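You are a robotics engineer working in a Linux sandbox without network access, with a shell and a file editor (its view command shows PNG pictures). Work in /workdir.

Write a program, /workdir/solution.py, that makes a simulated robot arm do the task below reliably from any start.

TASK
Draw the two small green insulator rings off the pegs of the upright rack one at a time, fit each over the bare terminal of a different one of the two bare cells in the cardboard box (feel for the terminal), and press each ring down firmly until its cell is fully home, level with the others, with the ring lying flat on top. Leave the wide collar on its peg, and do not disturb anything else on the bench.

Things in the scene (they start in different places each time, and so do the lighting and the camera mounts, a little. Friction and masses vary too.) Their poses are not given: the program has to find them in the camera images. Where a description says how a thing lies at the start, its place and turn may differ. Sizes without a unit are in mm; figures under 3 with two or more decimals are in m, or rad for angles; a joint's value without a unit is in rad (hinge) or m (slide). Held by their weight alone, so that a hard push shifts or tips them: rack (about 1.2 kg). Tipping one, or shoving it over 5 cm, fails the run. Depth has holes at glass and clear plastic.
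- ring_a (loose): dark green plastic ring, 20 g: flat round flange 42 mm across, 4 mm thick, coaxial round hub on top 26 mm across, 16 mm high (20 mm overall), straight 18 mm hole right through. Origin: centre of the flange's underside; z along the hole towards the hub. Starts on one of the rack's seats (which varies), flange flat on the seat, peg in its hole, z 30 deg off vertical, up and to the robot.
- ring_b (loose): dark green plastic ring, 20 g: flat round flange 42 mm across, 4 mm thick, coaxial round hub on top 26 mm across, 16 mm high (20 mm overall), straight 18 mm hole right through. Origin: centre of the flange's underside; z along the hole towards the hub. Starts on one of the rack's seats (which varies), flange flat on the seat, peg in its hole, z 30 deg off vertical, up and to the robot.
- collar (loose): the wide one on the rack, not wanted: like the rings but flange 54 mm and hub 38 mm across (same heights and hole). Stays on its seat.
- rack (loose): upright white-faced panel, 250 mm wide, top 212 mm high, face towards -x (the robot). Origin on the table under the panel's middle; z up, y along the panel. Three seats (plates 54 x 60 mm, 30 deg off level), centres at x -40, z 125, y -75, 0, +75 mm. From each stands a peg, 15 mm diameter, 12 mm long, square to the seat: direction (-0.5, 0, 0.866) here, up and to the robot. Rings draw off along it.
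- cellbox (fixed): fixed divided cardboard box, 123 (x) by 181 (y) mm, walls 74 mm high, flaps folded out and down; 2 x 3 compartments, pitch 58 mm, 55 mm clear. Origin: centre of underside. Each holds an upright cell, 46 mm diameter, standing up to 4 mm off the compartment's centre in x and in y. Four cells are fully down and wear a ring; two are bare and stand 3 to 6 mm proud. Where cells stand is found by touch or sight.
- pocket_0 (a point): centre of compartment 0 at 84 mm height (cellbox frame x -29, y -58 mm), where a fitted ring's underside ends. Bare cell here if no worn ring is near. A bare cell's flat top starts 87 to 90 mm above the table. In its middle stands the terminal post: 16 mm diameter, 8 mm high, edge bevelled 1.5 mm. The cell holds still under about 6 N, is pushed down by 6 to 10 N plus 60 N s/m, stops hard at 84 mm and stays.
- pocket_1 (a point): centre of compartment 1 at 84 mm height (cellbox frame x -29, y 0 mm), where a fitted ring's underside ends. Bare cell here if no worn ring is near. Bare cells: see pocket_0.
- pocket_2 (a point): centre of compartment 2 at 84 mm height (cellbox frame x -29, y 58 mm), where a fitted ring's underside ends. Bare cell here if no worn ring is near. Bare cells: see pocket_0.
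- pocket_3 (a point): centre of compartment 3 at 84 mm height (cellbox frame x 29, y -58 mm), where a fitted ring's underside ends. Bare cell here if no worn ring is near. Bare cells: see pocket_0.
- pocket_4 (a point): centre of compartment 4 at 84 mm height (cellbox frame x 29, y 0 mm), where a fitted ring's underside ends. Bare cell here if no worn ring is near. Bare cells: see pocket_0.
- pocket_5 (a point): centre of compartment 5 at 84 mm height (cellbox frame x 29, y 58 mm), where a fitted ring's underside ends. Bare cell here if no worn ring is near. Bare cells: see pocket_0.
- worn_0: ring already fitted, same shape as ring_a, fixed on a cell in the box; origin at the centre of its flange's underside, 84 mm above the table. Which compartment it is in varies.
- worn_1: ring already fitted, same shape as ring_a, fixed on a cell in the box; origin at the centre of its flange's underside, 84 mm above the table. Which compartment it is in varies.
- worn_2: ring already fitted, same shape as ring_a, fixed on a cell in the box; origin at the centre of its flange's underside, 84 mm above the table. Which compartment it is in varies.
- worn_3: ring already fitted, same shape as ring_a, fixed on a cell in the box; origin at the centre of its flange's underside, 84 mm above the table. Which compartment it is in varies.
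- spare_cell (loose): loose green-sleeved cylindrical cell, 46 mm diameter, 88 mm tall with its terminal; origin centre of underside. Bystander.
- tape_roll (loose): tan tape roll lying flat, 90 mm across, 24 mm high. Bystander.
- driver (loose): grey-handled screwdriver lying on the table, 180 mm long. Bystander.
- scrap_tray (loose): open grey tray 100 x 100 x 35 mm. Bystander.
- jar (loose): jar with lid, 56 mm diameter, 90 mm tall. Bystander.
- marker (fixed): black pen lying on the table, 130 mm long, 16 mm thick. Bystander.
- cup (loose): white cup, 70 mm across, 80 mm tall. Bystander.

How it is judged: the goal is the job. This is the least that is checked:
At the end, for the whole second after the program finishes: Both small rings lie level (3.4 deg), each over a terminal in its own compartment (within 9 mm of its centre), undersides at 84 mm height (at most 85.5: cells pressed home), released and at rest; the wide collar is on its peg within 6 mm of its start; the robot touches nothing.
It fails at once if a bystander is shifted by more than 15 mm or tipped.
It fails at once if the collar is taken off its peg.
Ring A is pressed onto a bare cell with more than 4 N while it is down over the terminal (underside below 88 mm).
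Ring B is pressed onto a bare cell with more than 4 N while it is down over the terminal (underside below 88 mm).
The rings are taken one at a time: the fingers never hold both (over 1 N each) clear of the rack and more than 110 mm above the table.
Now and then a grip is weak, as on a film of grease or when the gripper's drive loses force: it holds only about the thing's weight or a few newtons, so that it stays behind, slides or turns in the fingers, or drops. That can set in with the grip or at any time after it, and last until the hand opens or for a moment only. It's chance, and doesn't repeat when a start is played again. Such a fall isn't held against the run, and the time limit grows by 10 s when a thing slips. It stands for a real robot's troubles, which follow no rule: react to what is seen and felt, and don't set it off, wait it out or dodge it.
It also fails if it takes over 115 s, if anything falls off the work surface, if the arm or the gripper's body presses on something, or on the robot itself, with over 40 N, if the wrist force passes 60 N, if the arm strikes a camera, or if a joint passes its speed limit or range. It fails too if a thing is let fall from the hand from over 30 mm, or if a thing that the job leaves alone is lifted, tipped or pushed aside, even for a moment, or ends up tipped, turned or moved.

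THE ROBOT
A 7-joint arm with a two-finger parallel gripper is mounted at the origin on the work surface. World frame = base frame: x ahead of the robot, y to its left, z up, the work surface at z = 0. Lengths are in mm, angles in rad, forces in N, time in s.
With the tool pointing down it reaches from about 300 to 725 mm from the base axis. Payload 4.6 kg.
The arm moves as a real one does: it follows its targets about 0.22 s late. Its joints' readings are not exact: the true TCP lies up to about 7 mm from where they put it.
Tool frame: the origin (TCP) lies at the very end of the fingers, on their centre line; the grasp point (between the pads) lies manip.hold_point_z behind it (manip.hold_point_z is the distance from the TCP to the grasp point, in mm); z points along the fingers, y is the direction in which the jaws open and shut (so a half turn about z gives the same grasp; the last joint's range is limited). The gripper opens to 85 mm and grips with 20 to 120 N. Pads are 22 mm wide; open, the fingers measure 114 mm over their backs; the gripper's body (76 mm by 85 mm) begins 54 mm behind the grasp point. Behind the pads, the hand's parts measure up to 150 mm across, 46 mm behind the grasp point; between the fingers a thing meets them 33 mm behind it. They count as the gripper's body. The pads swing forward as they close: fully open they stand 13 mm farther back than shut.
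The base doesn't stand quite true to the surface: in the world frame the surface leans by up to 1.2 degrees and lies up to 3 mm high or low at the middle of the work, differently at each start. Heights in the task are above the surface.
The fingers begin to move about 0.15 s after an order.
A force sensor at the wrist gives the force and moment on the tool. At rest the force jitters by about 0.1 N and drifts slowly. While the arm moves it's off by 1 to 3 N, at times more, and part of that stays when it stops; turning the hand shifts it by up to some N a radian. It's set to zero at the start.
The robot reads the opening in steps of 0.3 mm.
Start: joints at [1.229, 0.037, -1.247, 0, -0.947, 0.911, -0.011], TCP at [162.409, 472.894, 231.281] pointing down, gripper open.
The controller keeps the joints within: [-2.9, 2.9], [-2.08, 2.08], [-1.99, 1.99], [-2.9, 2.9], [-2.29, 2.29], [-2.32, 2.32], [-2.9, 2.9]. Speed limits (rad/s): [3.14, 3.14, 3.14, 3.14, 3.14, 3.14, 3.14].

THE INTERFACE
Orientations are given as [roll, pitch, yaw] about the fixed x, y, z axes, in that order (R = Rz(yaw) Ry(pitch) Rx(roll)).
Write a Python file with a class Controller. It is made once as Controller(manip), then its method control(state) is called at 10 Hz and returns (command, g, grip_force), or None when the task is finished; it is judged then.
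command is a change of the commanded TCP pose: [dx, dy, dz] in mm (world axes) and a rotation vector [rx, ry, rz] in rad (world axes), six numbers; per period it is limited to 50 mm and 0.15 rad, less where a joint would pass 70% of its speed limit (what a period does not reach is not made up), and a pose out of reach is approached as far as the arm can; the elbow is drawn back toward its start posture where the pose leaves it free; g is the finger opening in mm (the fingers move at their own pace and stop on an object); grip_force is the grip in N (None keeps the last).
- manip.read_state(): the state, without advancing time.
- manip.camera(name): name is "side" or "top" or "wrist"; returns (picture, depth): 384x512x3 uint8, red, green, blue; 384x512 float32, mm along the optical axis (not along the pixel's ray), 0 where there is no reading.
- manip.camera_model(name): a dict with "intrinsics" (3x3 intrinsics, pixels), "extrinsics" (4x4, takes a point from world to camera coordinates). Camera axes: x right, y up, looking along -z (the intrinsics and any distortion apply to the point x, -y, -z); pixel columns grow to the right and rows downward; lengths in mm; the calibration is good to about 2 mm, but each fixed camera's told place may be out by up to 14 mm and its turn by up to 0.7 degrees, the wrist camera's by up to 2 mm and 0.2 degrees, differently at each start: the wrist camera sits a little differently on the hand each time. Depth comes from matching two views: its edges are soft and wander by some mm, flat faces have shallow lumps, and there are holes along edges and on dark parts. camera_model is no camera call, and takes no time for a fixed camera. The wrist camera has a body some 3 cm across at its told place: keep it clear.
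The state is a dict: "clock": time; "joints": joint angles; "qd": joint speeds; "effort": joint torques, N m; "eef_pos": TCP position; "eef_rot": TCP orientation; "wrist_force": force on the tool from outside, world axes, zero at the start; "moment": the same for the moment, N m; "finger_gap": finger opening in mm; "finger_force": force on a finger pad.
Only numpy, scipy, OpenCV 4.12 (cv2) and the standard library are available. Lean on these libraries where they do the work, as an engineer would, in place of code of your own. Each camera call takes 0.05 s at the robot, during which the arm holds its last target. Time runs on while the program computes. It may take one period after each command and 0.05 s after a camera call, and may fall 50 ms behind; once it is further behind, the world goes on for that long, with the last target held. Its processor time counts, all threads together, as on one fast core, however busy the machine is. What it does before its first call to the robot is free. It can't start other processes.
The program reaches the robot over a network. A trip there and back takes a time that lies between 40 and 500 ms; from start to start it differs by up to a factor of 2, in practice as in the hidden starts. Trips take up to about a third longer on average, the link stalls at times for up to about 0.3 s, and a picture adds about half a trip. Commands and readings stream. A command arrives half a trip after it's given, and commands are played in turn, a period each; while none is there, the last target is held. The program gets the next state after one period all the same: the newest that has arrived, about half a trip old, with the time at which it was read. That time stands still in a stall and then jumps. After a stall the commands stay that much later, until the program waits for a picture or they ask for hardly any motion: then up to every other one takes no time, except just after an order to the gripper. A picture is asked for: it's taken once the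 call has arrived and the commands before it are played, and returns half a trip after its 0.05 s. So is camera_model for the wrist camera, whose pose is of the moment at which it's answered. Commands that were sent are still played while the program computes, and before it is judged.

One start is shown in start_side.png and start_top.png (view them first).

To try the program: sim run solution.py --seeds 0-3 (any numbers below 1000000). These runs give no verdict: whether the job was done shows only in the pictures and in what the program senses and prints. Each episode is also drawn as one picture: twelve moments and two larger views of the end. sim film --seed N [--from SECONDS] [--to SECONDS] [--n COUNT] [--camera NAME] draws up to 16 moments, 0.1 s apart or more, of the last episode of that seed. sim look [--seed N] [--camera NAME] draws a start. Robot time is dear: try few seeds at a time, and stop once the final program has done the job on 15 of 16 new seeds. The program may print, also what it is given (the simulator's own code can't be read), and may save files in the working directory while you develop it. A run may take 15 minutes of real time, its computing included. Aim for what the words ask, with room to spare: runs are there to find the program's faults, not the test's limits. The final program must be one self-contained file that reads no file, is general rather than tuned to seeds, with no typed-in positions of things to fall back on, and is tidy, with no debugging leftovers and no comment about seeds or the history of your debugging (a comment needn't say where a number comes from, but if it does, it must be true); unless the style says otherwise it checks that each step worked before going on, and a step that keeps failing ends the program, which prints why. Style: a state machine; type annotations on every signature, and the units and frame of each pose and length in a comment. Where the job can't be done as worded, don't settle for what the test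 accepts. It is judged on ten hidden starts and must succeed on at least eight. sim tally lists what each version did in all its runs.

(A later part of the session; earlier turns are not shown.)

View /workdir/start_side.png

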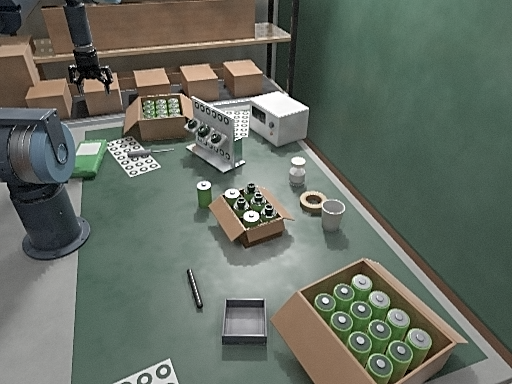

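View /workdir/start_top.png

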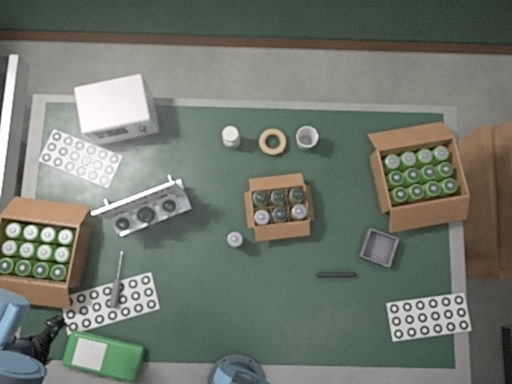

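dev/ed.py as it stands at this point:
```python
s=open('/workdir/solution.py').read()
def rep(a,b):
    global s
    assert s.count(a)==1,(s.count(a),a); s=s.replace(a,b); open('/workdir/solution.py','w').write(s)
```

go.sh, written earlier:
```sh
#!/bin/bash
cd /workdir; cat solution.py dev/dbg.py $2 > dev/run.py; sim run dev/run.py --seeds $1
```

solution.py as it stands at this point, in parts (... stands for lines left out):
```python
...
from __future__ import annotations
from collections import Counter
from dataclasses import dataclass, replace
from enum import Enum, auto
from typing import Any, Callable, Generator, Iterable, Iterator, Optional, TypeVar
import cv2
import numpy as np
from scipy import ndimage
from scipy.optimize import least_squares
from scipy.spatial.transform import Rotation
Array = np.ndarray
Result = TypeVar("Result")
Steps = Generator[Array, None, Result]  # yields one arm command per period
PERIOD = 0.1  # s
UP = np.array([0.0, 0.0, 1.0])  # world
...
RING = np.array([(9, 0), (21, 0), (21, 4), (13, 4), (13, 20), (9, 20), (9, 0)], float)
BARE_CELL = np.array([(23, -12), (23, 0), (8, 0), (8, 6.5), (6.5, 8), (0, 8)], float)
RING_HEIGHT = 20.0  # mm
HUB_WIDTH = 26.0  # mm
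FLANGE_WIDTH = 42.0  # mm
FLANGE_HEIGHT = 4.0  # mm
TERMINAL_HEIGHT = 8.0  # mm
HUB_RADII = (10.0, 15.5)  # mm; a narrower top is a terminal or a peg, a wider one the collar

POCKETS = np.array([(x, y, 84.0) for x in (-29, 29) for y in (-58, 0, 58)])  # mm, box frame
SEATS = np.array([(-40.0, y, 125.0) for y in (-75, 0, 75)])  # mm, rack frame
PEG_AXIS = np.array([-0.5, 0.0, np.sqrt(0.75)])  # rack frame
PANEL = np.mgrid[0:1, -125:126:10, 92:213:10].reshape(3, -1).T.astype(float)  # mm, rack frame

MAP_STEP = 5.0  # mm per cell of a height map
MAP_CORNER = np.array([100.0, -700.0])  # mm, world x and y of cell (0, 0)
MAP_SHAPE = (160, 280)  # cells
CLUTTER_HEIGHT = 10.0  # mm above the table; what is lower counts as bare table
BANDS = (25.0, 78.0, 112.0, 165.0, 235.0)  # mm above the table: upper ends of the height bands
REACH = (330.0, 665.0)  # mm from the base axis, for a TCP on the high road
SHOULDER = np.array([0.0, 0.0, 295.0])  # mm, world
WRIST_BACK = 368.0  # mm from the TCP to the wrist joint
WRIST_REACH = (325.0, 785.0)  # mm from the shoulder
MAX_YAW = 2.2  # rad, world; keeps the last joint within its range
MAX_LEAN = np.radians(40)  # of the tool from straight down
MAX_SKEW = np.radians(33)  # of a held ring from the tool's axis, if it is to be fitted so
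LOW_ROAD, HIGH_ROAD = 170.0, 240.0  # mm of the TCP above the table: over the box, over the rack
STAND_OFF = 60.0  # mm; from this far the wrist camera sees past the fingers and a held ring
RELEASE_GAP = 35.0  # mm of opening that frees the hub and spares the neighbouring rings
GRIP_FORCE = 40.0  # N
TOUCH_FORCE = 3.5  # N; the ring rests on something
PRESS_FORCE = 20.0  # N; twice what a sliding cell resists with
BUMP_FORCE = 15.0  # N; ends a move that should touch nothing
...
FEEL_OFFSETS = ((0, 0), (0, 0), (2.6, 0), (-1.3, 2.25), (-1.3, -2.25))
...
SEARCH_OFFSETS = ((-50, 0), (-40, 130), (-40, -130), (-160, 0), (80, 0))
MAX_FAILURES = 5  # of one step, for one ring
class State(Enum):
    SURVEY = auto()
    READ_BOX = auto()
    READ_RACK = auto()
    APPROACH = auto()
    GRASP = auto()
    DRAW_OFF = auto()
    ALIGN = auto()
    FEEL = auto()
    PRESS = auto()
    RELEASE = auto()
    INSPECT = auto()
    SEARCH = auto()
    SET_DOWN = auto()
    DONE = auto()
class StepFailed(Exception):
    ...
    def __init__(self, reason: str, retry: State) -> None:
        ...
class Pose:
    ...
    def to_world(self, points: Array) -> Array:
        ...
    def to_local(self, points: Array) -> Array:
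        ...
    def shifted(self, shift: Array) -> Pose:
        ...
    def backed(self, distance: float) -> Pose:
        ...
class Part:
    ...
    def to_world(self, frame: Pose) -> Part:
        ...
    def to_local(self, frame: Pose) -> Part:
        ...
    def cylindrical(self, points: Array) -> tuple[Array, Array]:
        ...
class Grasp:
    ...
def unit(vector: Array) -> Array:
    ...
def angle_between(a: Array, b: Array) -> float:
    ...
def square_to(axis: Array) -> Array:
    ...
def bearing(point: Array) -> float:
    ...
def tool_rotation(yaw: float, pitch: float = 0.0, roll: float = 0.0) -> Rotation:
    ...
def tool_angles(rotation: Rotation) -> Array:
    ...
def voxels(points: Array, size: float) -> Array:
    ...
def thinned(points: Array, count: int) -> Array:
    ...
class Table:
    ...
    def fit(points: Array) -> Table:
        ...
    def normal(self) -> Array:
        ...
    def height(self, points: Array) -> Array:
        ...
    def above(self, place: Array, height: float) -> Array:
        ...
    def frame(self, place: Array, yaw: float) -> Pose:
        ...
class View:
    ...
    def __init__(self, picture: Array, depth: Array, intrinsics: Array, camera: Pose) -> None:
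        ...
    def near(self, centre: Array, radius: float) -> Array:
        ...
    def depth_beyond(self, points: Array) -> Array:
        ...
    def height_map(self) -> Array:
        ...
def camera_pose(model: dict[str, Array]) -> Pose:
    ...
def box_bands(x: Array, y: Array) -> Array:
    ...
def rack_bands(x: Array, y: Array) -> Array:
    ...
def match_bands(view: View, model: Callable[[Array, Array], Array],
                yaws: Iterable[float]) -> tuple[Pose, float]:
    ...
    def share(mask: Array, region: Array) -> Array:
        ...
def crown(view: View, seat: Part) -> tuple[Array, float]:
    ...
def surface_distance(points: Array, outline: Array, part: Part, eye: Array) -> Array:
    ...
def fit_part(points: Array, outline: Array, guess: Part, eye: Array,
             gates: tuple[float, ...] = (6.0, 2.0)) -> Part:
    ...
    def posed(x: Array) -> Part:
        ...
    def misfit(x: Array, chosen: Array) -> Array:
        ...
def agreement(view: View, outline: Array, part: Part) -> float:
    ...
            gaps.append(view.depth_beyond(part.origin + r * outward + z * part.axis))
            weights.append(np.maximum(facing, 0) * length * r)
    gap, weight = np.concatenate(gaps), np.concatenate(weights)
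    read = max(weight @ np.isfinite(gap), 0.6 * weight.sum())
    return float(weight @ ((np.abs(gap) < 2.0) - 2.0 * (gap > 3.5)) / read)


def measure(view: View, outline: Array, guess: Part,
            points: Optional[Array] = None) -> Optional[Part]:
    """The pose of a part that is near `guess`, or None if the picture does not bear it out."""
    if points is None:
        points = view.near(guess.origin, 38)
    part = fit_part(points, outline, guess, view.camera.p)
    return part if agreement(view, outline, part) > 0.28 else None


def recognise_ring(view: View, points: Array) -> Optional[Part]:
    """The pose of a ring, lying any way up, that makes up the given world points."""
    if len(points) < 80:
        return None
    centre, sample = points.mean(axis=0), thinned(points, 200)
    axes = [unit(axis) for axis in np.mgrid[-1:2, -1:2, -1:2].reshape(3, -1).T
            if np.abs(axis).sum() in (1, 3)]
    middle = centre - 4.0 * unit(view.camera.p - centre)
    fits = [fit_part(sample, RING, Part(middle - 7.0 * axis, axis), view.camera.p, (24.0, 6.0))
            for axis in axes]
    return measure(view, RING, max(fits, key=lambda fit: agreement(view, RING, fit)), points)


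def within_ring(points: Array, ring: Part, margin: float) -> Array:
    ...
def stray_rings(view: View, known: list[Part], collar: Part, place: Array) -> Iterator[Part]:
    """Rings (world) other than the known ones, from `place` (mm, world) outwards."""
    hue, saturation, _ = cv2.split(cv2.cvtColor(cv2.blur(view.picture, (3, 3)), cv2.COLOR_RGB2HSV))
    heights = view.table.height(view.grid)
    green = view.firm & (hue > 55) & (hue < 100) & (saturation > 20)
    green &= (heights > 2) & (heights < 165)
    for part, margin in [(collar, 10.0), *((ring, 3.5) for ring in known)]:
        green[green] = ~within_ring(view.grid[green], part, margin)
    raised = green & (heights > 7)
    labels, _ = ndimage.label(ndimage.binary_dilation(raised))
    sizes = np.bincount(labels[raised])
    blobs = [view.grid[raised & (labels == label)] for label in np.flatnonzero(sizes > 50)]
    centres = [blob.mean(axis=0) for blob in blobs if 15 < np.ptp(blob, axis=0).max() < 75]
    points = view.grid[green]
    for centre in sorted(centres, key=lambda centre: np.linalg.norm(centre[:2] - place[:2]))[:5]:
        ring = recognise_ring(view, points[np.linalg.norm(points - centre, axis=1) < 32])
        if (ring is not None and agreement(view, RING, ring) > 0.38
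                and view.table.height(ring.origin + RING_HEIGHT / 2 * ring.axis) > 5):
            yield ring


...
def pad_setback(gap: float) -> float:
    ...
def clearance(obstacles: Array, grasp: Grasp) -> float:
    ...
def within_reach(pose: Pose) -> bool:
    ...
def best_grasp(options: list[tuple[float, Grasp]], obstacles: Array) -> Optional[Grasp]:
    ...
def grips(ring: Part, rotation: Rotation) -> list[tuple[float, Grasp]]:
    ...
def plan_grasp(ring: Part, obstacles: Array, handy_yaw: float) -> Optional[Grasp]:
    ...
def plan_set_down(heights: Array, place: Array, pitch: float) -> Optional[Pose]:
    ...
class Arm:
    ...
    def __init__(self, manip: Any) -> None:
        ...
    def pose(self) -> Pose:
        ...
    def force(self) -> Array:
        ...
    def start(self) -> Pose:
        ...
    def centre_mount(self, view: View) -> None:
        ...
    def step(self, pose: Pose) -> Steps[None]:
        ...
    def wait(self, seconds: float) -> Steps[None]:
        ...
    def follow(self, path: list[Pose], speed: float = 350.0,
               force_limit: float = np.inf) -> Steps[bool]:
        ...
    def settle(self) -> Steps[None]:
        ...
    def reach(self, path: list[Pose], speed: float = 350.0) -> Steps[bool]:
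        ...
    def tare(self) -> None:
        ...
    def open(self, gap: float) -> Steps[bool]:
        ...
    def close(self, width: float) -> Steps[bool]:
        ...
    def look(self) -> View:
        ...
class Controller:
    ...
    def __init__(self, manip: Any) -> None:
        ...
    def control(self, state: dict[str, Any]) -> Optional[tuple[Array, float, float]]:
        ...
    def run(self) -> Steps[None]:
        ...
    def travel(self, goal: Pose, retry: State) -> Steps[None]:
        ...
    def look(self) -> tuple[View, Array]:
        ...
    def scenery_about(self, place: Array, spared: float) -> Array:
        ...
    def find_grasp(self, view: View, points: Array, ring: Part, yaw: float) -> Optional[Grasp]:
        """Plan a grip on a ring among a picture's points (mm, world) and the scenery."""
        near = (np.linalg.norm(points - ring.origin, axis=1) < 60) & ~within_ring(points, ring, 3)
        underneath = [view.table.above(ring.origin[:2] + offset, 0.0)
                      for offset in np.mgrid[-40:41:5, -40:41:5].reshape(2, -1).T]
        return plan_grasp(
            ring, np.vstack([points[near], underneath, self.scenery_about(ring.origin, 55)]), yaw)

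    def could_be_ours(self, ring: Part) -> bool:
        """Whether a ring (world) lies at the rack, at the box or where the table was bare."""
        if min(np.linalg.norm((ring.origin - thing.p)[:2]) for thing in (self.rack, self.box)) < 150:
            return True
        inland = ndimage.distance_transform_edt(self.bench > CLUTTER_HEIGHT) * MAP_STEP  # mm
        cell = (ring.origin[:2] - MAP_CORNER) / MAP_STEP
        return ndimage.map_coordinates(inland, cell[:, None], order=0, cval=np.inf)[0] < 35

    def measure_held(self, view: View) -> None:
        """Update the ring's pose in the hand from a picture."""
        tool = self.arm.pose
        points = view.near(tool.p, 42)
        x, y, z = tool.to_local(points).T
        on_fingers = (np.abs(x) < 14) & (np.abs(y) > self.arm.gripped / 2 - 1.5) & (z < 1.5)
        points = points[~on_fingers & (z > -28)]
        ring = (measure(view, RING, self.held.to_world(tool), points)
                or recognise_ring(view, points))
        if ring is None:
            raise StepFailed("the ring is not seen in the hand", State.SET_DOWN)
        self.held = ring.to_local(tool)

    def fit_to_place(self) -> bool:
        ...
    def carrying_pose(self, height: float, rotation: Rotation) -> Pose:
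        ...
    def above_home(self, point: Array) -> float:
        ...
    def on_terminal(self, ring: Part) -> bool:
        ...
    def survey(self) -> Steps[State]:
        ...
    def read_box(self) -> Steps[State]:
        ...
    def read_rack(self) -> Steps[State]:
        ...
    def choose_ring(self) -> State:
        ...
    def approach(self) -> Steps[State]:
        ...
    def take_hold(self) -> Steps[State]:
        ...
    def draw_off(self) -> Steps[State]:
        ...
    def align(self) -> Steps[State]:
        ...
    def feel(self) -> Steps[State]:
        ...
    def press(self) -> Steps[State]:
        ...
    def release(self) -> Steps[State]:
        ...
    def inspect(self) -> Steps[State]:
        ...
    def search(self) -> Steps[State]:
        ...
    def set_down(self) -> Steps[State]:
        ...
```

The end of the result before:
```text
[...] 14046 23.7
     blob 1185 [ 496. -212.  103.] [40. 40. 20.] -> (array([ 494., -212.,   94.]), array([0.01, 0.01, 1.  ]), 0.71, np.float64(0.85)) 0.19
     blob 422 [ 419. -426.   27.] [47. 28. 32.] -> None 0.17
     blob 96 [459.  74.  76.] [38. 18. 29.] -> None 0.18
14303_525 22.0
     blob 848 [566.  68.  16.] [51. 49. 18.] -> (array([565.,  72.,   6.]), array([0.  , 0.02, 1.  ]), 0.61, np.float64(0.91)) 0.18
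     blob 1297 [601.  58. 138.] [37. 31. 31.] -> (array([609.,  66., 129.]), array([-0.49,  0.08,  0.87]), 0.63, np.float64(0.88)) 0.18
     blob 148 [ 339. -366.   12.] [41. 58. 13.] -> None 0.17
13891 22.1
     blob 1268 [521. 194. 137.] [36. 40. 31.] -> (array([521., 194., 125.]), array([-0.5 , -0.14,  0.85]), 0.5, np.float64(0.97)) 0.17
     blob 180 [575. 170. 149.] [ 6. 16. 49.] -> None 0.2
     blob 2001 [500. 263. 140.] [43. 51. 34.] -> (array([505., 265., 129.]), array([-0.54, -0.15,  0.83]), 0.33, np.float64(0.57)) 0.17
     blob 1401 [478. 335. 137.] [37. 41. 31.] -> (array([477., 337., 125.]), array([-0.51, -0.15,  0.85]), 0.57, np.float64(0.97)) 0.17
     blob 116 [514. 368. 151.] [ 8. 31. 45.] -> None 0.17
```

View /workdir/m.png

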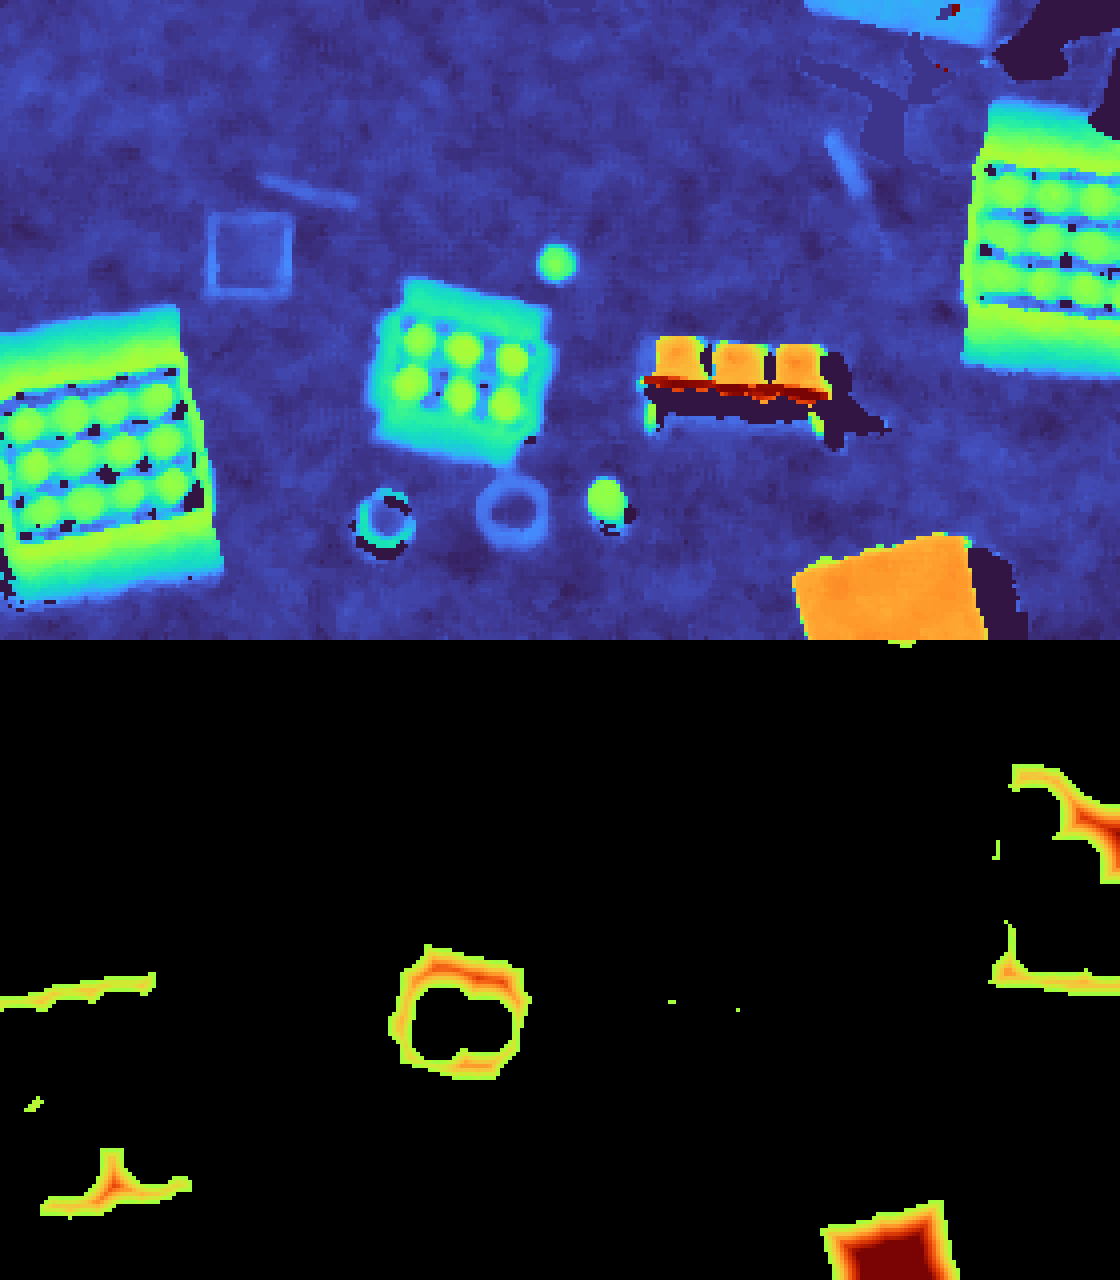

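```bash
cd /workdir/dev; python3 - <<'E'
import ed
from ed import rep
def between(a,b,new):
    s=ed.s;i=s.index(a);j=s.index(b,i);rep(s[i:j],new)
between('    def could_be_ours','    def measure_held','''    def could_be_ours(self, ring: Part) -> bool:
        """Whether a ring (world) lies on the table, the rack or the box, not in other stock."""
        nearest = min(np.linalg.norm((ring.origin - thing.p)[:2]) for thing in (self.rack, self.box))
        return self.table.height(ring.origin) < 45 or nearest < 140

''')
rep('''def measure(view: View, outline: Array, guess: Part,
            points: Optional[Array] = None) -> Optional[Part]:
    """The pose of a part that is near `guess`, or None if the picture does not bear it out."""
''','''def measure(view: View, outline: Array, guess: Part, points: Optional[Array] = None,
            least: float = AGREEMENT) -> Optional[Part]:
    """The pose (world) of a part near `guess`, or None if the picture does not bear it out."""
''')
rep("outline, part) > 0.28 else","outline, part) > least else")
rep("def recognise_ring(view: View, points: Array)","def recognise_ring(view: View, points: Array, least: float = AGREEMENT)")
rep("    return measure(view, RING, max(fits, key=lambda fit: agreement(view, RING, fit)), points)","    best = max(fits, key=lambda fit: agreement(view, RING, fit))\n    return measure(view, RING, best, points, least)")
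rep('''        if (ring is not None and agreement(view, RING, ring) > 0.38
                and view.table.height(ring.origin + RING_HEIGHT / 2 * ring.axis) > 5):
''','''        if ring is not None and view.table.height(ring.origin + RING_HEIGHT / 2 * ring.axis) > 5:
''')
rep('''        ring = (measure(view, RING, self.held.to_world(tool), points)
                or recognise_ring(view, points))''','''        ring = (measure(view, RING, self.held.to_world(tool), points, HELD_AGREEMENT)
                or recognise_ring(view, points, HELD_AGREEMENT))''')
rep("POCKETS = np","AGREEMENT = 0.39  # least agreement of model and depth for a part to count as seen\nHELD_AGREEMENT = 0.28  # the same for a ring that the fingers partly hide\n\nPOCKETS = np")
E
sed 's/k0=6+.*/k0=13/' inj_drop.py > inj_drop13.py
cat > inj_bias.py <<'E'
_B2=Controller
class Controller(_B2):
    # test only: spoil the aim, 2 mm for the first ring and 5 mm (once) for the second
    def align(s):
        r=yield from _B2.align(s)
        n=len(s.cells);s._k=getattr(s,'_k',{});s._k[n]=s._k.get(n,0)+1
        if s._k[n]==1:
            a=s.box.p[1];d=(2.0 if n==2 else 5.0)*np.array([np.cos(a),np.sin(a),0]);print('   bias',d)
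            s.cells[0]=Part(s.cells[0].origin+d,s.cells[0].axis)
        return r
E
cd ..;  dev/go.sh 9 dev/inj_drop13.py;  dev/go.sh 14-15 dev/inj_bias.py
```

```text
seed 9: stopped at 115.01 s: out of time (115.01 s, 11.31 s of it while the program computed)
  peaks (forces smoothed over 0.04 s; joint_speed as a share of its limit): {'wrist_N': 33.23, 'joint_speed': 0.43}
  printed:
        0.2 survey 
    /workdir/data/r_14756_635_-165.pk
        5.5 read_box [ 620.   -175.      4.24] proud [5.0, 4.3] mount [  85.08   -3.04 -141.97]
        8.8 read_rack [680.   210.     3.36]
       10.9 approach ring [628.43 202.5  126.62] [-0.49 -0.14  0.86] w 26.0/40.0 ang [ 15.32 -30.77   0.  ] q [ 0.32 -0.21 -1.71 -0.02 -0.78  0.33  0.05]
       14.8 take_hold held [-0.77  0.14  6.05] [0.09 0.  ] gap 24.6 ff 39 F [-2.07 -1.13  2.68]
       17.5 draw_off held [-1.4   0.06  5.85] [ 0.7  -0.06] gap 24.6 ff 39
       dropped at [600.53 -31.34 243.29]
    19.7 s, ALIGN: the ring slipped out of the fingers
       23.1 search ring [ 616.05 -141.38   86.18] [0.77 0.02 0.64] w 38.8329756778952/45.8329756778952 ang [1.79 5.11 0.  ] q [-0.36  0.33 -0.93 -0.   -0.79  1.09 -0.01]
       25.9 approach ring [ 616.13 -140.42   85.82] [0.77 0.02 0.64] w 36.373066958946424/43.373066958946424 ang [-5.48  4.96 -7.72] q [-0.22  0.6  -0.81 -0.02 -0.67  1.14 -0.25]
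    30.4 s, GRASP: the fingers did not close on the ring
       33.8 search ring [ 618.1  -143.17   85.66] [0.81 0.06 0.59] w 36.373066958946424/43.373066958946424 ang [-2.07  1.14 -8.08] q [-0.23  0.3  -0.97 -0.   -0.82  1.06 -0.01]
       36.5 approach ring [ 617.3  -142.62   85.52] [0.81 0.06 0.58] w 36.373066958946424/50.373066958946424 ang [-3.01  9.07 -8.24] q [-0.12  0.47 -0.97 -0.14 -0.71  0.99 -0.1 ]
    40.9 s, GRASP: the fingers did not close on the ring
       44.5 search ring [ 618.08 -142.97   84.79] [0.77 0.06 0.63] w 38.8329756778952/52.8329756778952 ang [4.23 5.61 0.  ] q [-0.23  0.31 -0.96 -0.   -0.81  1.07 -0.01]
       47.2 approach ring [ 617.28 -142.67   84.21] [0.77 0.05 0.63] w 38.8329756778952/52.8329756778952 ang [ 3.95  5.59 -0.  ] q [-0.21  0.63 -0.79 -0.03 -0.66  1.16 -0.29]
    51.5 s, GRASP: the fingers did not close on the ring
    66.2 s, SEARCH: no ring with room to grip it is found
       78.2 search ring [ 812.2  -123.87   22.57] [ 0.01 -0.01 -1.  ] w 42.0/56.0 ang [-49.98 -30.61  -0.04] q [-0.23  0.6  -0.64 -0.   -0.62  1.28 -0.01]
       82.5 approach ring [ 810.99 -120.52   22.56] [-0.01 -0.01 -1.  ] w 42.0/56.0 ang [-59.76 -22.87  -0.63] q [ 0.09  0.67 -1.03 -0.48 -0.5   0.65  1.09]
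    88.5 s, GRASP: the fingers did not close on the ring
    101.8 s, SEARCH: no ring with room to grip it is found
      104.9 search ring [562.66 206.22  -3.28] [0.01 0.04 1.  ] w 26.0/40.0 ang [ 20.76 -21.02  -2.01] q [-0.32  0.6  -0.64 -0.   -0.61  1.28 -0.01]
    108.8 s, APPROACH: no ring with room to grip it is seen here
seed 9 drawn, picture: /workdir/pics/film_28_9.png
1 run
seed 14: ran (82.67 s, 3.07 s of it while the program computed)
  peaks (forces smoothed over 0.04 s; joint_speed as a share of its limit): {'wrist_N': 24.29, 'joint_speed': 0.34}
  printed:
        0.2 survey 
    /workdir/data/r_14868_540_-175.pk
        5.4 read_box [ 545.  -190.     6.3] proud [5.7, 4.0] mount [  85.08   -2.81 -141.94]
        8.8 read_rack [570.   325.     5.02]
       11.3 approach ring [573.42 231.96 127.08] [-0.44 -0.28  0.85] w 26.0/40.0 ang [ 32.42 -31.75   0.  ] q [ 0.19 -0.31 -1.78  0.23 -0.85  0.34 -0.47]
       15.3 take_hold held [-0.41 -0.05  5.92] [0.06 0.02] gap 24.6 ff 40 F [-0.65 -0.92  0.96]
       18.1 draw_off held [-0.37 -0.06  6.06] [0.71 0.35] gap 25.1 ff 23
       bias [ 0.13 -2.    0.  ]
       21.4 align held [-0.42 -0.24  6.01] [0.9  0.47] gap 25.1 ff 23
       25.4 feel  F [0.57 1.44 2.21]
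       31.6 press  F [ 1.87 10.78 19.57] over home -2.4
       33.4 release 
    35.3 s: ring home, -0.0 mm from the others' level, leaning 0.8 deg
       35.3 inspect 
       39.0 approach ring [530.55 294.27 126.49] [-0.44 -0.29  0.85] w 26.0/40.0 ang [ 33.56 -31.7    0.  ] q [ 0.39 -0.38 -1.83  0.13 -0.88  0.3  -0.26]
       42.9 take_hold held [-0.52  0.03  5.93] [0.07 0.01] gap 24.6 ff 40 F [ 0.1   0.24 -0.13]
    45.0 s, DRAW_OFF: the ring slipped out of the fingers
    46.7 s, APPROACH: no ring with room to grip it is seen here
       49.7 search ring [536.54 287.6  126.5 ] [-0.41 -0.31  0.86] w 26.0/40.0 ang [ 37.33 -31.     0.  ] q [ 0.49  0.11 -1.16 -0.   -0.92  0.95 -0.01]
       52.5 approach ring [536.64 286.35 126.69] [-0.42 -0.31  0.85] w 26.0/40.0 ang [ 35.84 -31.54   0.  ] q [ 0.34 -0.38 -1.85  0.17 -0.88  0.28 -0.34]
       56.4 take_hold held [-0.55 -0.    5.96] [0.07 0.02] gap 24.6 ff 39 F [-3.52 -1.54  6.26]
       59.2 draw_off held [-0.77 -0.12  6.21] [0.52 0.36] gap 24.6 ff 39
       bias [ 0.33 -4.99  0.  ]
       62.5 align held [-0.84 -0.24  6.31] [0.42 0.62] gap 24.6 ff 39
    67.5 s, FEEL: the ring rests on top of the terminal
       69.3 align held [-0.78 -0.2   6.22] [0.66 0.41] gap 24.6 ff 39
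       73.3 feel  F [-0.1   0.03  0.17]
       77.4 press  F [-5.81  1.4  23.67] over home -0.5
       79.2 release 
    81.0 s: ring home, +0.0 mm from the others' level, leaning 0.4 deg
       81.0 inspect 
    Both rings are fitted and their cells are home.
seed 15: ran (69.95 s, 2.6 s of it while the program computed)
  peaks (forces smoothed over 0.04 s; joint_speed as a share of its limit): {'wrist_N': 23.35, 'joint_speed': 0.38}
  printed:
        0.3 survey 
    /workdir/data/r_14869_445_-145.pk
        5.2 read_box [ 445.   -155.     -0.64] proud [4.9, 4.8] mount [  85.08   -0.43 -141.98]
        8.5 read_rack [595.   175.     7.11]
       11.0 approach ring [534.3  101.87 129.26] [-0.52  0.05  0.86] w 26.0/40.0 ang [ -5.51 -31.18   0.  ] q [ 0.48 -0.52 -1.93 -0.31 -1.    0.3   0.64]
       15.1 take_hold held [-0.36  0.26  5.94] [ 0.06 -0.01] gap 24.6 ff 40 F [ 0.43 -0.26 -0.2 ]
       17.9 draw_off held [0.24 0.08 5.83] [-1.1   0.21] gap 25.6 ff 8
       bias [-0.97  1.75  0.  ]
       22.1 align held [0.22 0.06 5.84] [-0.97  0.17] gap 25.6 ff 8
       26.7 feel  F [-0.66 -1.44  0.48]
       32.3 press  F [-3.13 -3.56 22.48] over home -1.9
       34.1 release 
    36.0 s: ring home, +0.1 mm from the others' level, leaning 0.4 deg
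       36.0 inspect 
       39.6 approach ring [553.26 251.75 131.68] [-0.51  0.04  0.86] w 26.0/40.0 ang [ -4.67 -31.11   0.  ] q [ 0.78 -0.2  -1.7  -0.42 -0.85  0.47  0.96]
       43.6 take_hold held [-0.46  0.34  5.99] [ 0.07 -0.02] gap 24.6 ff 39 F [-2.02  0.41  3.97]
       46.4 draw_off held [-0.64  0.09  5.91] [0.48 0.02] gap 24.6 ff 39
       bias [-2.44  4.37  0.  ]
       49.9 align held [-0.66 -0.02  5.85] [0.31 0.22] gap 24.6 ff 39
    54.9 s, FEEL: the ring rests on top of the terminal
       56.8 align held [-0.68 -0.04  5.83] [0.64 0.09] gap 24.6 ff 39
       60.8 feel  F [-0.04 -0.1   0.08]
       64.6 press  F [-4.59  1.78 23.17] over home 0.1
       66.4 release 
    68.3 s: ring home, +0.2 mm from the others' level, leaning 0.3 deg
       68.3 inspect 
    Both rings are fitted and their cells are home.
seed 14 drawn, picture: /workdir/pics/film_30_14.png
seed 15 drawn, picture: /workdir/pics/film_30_15.png
2 run
```

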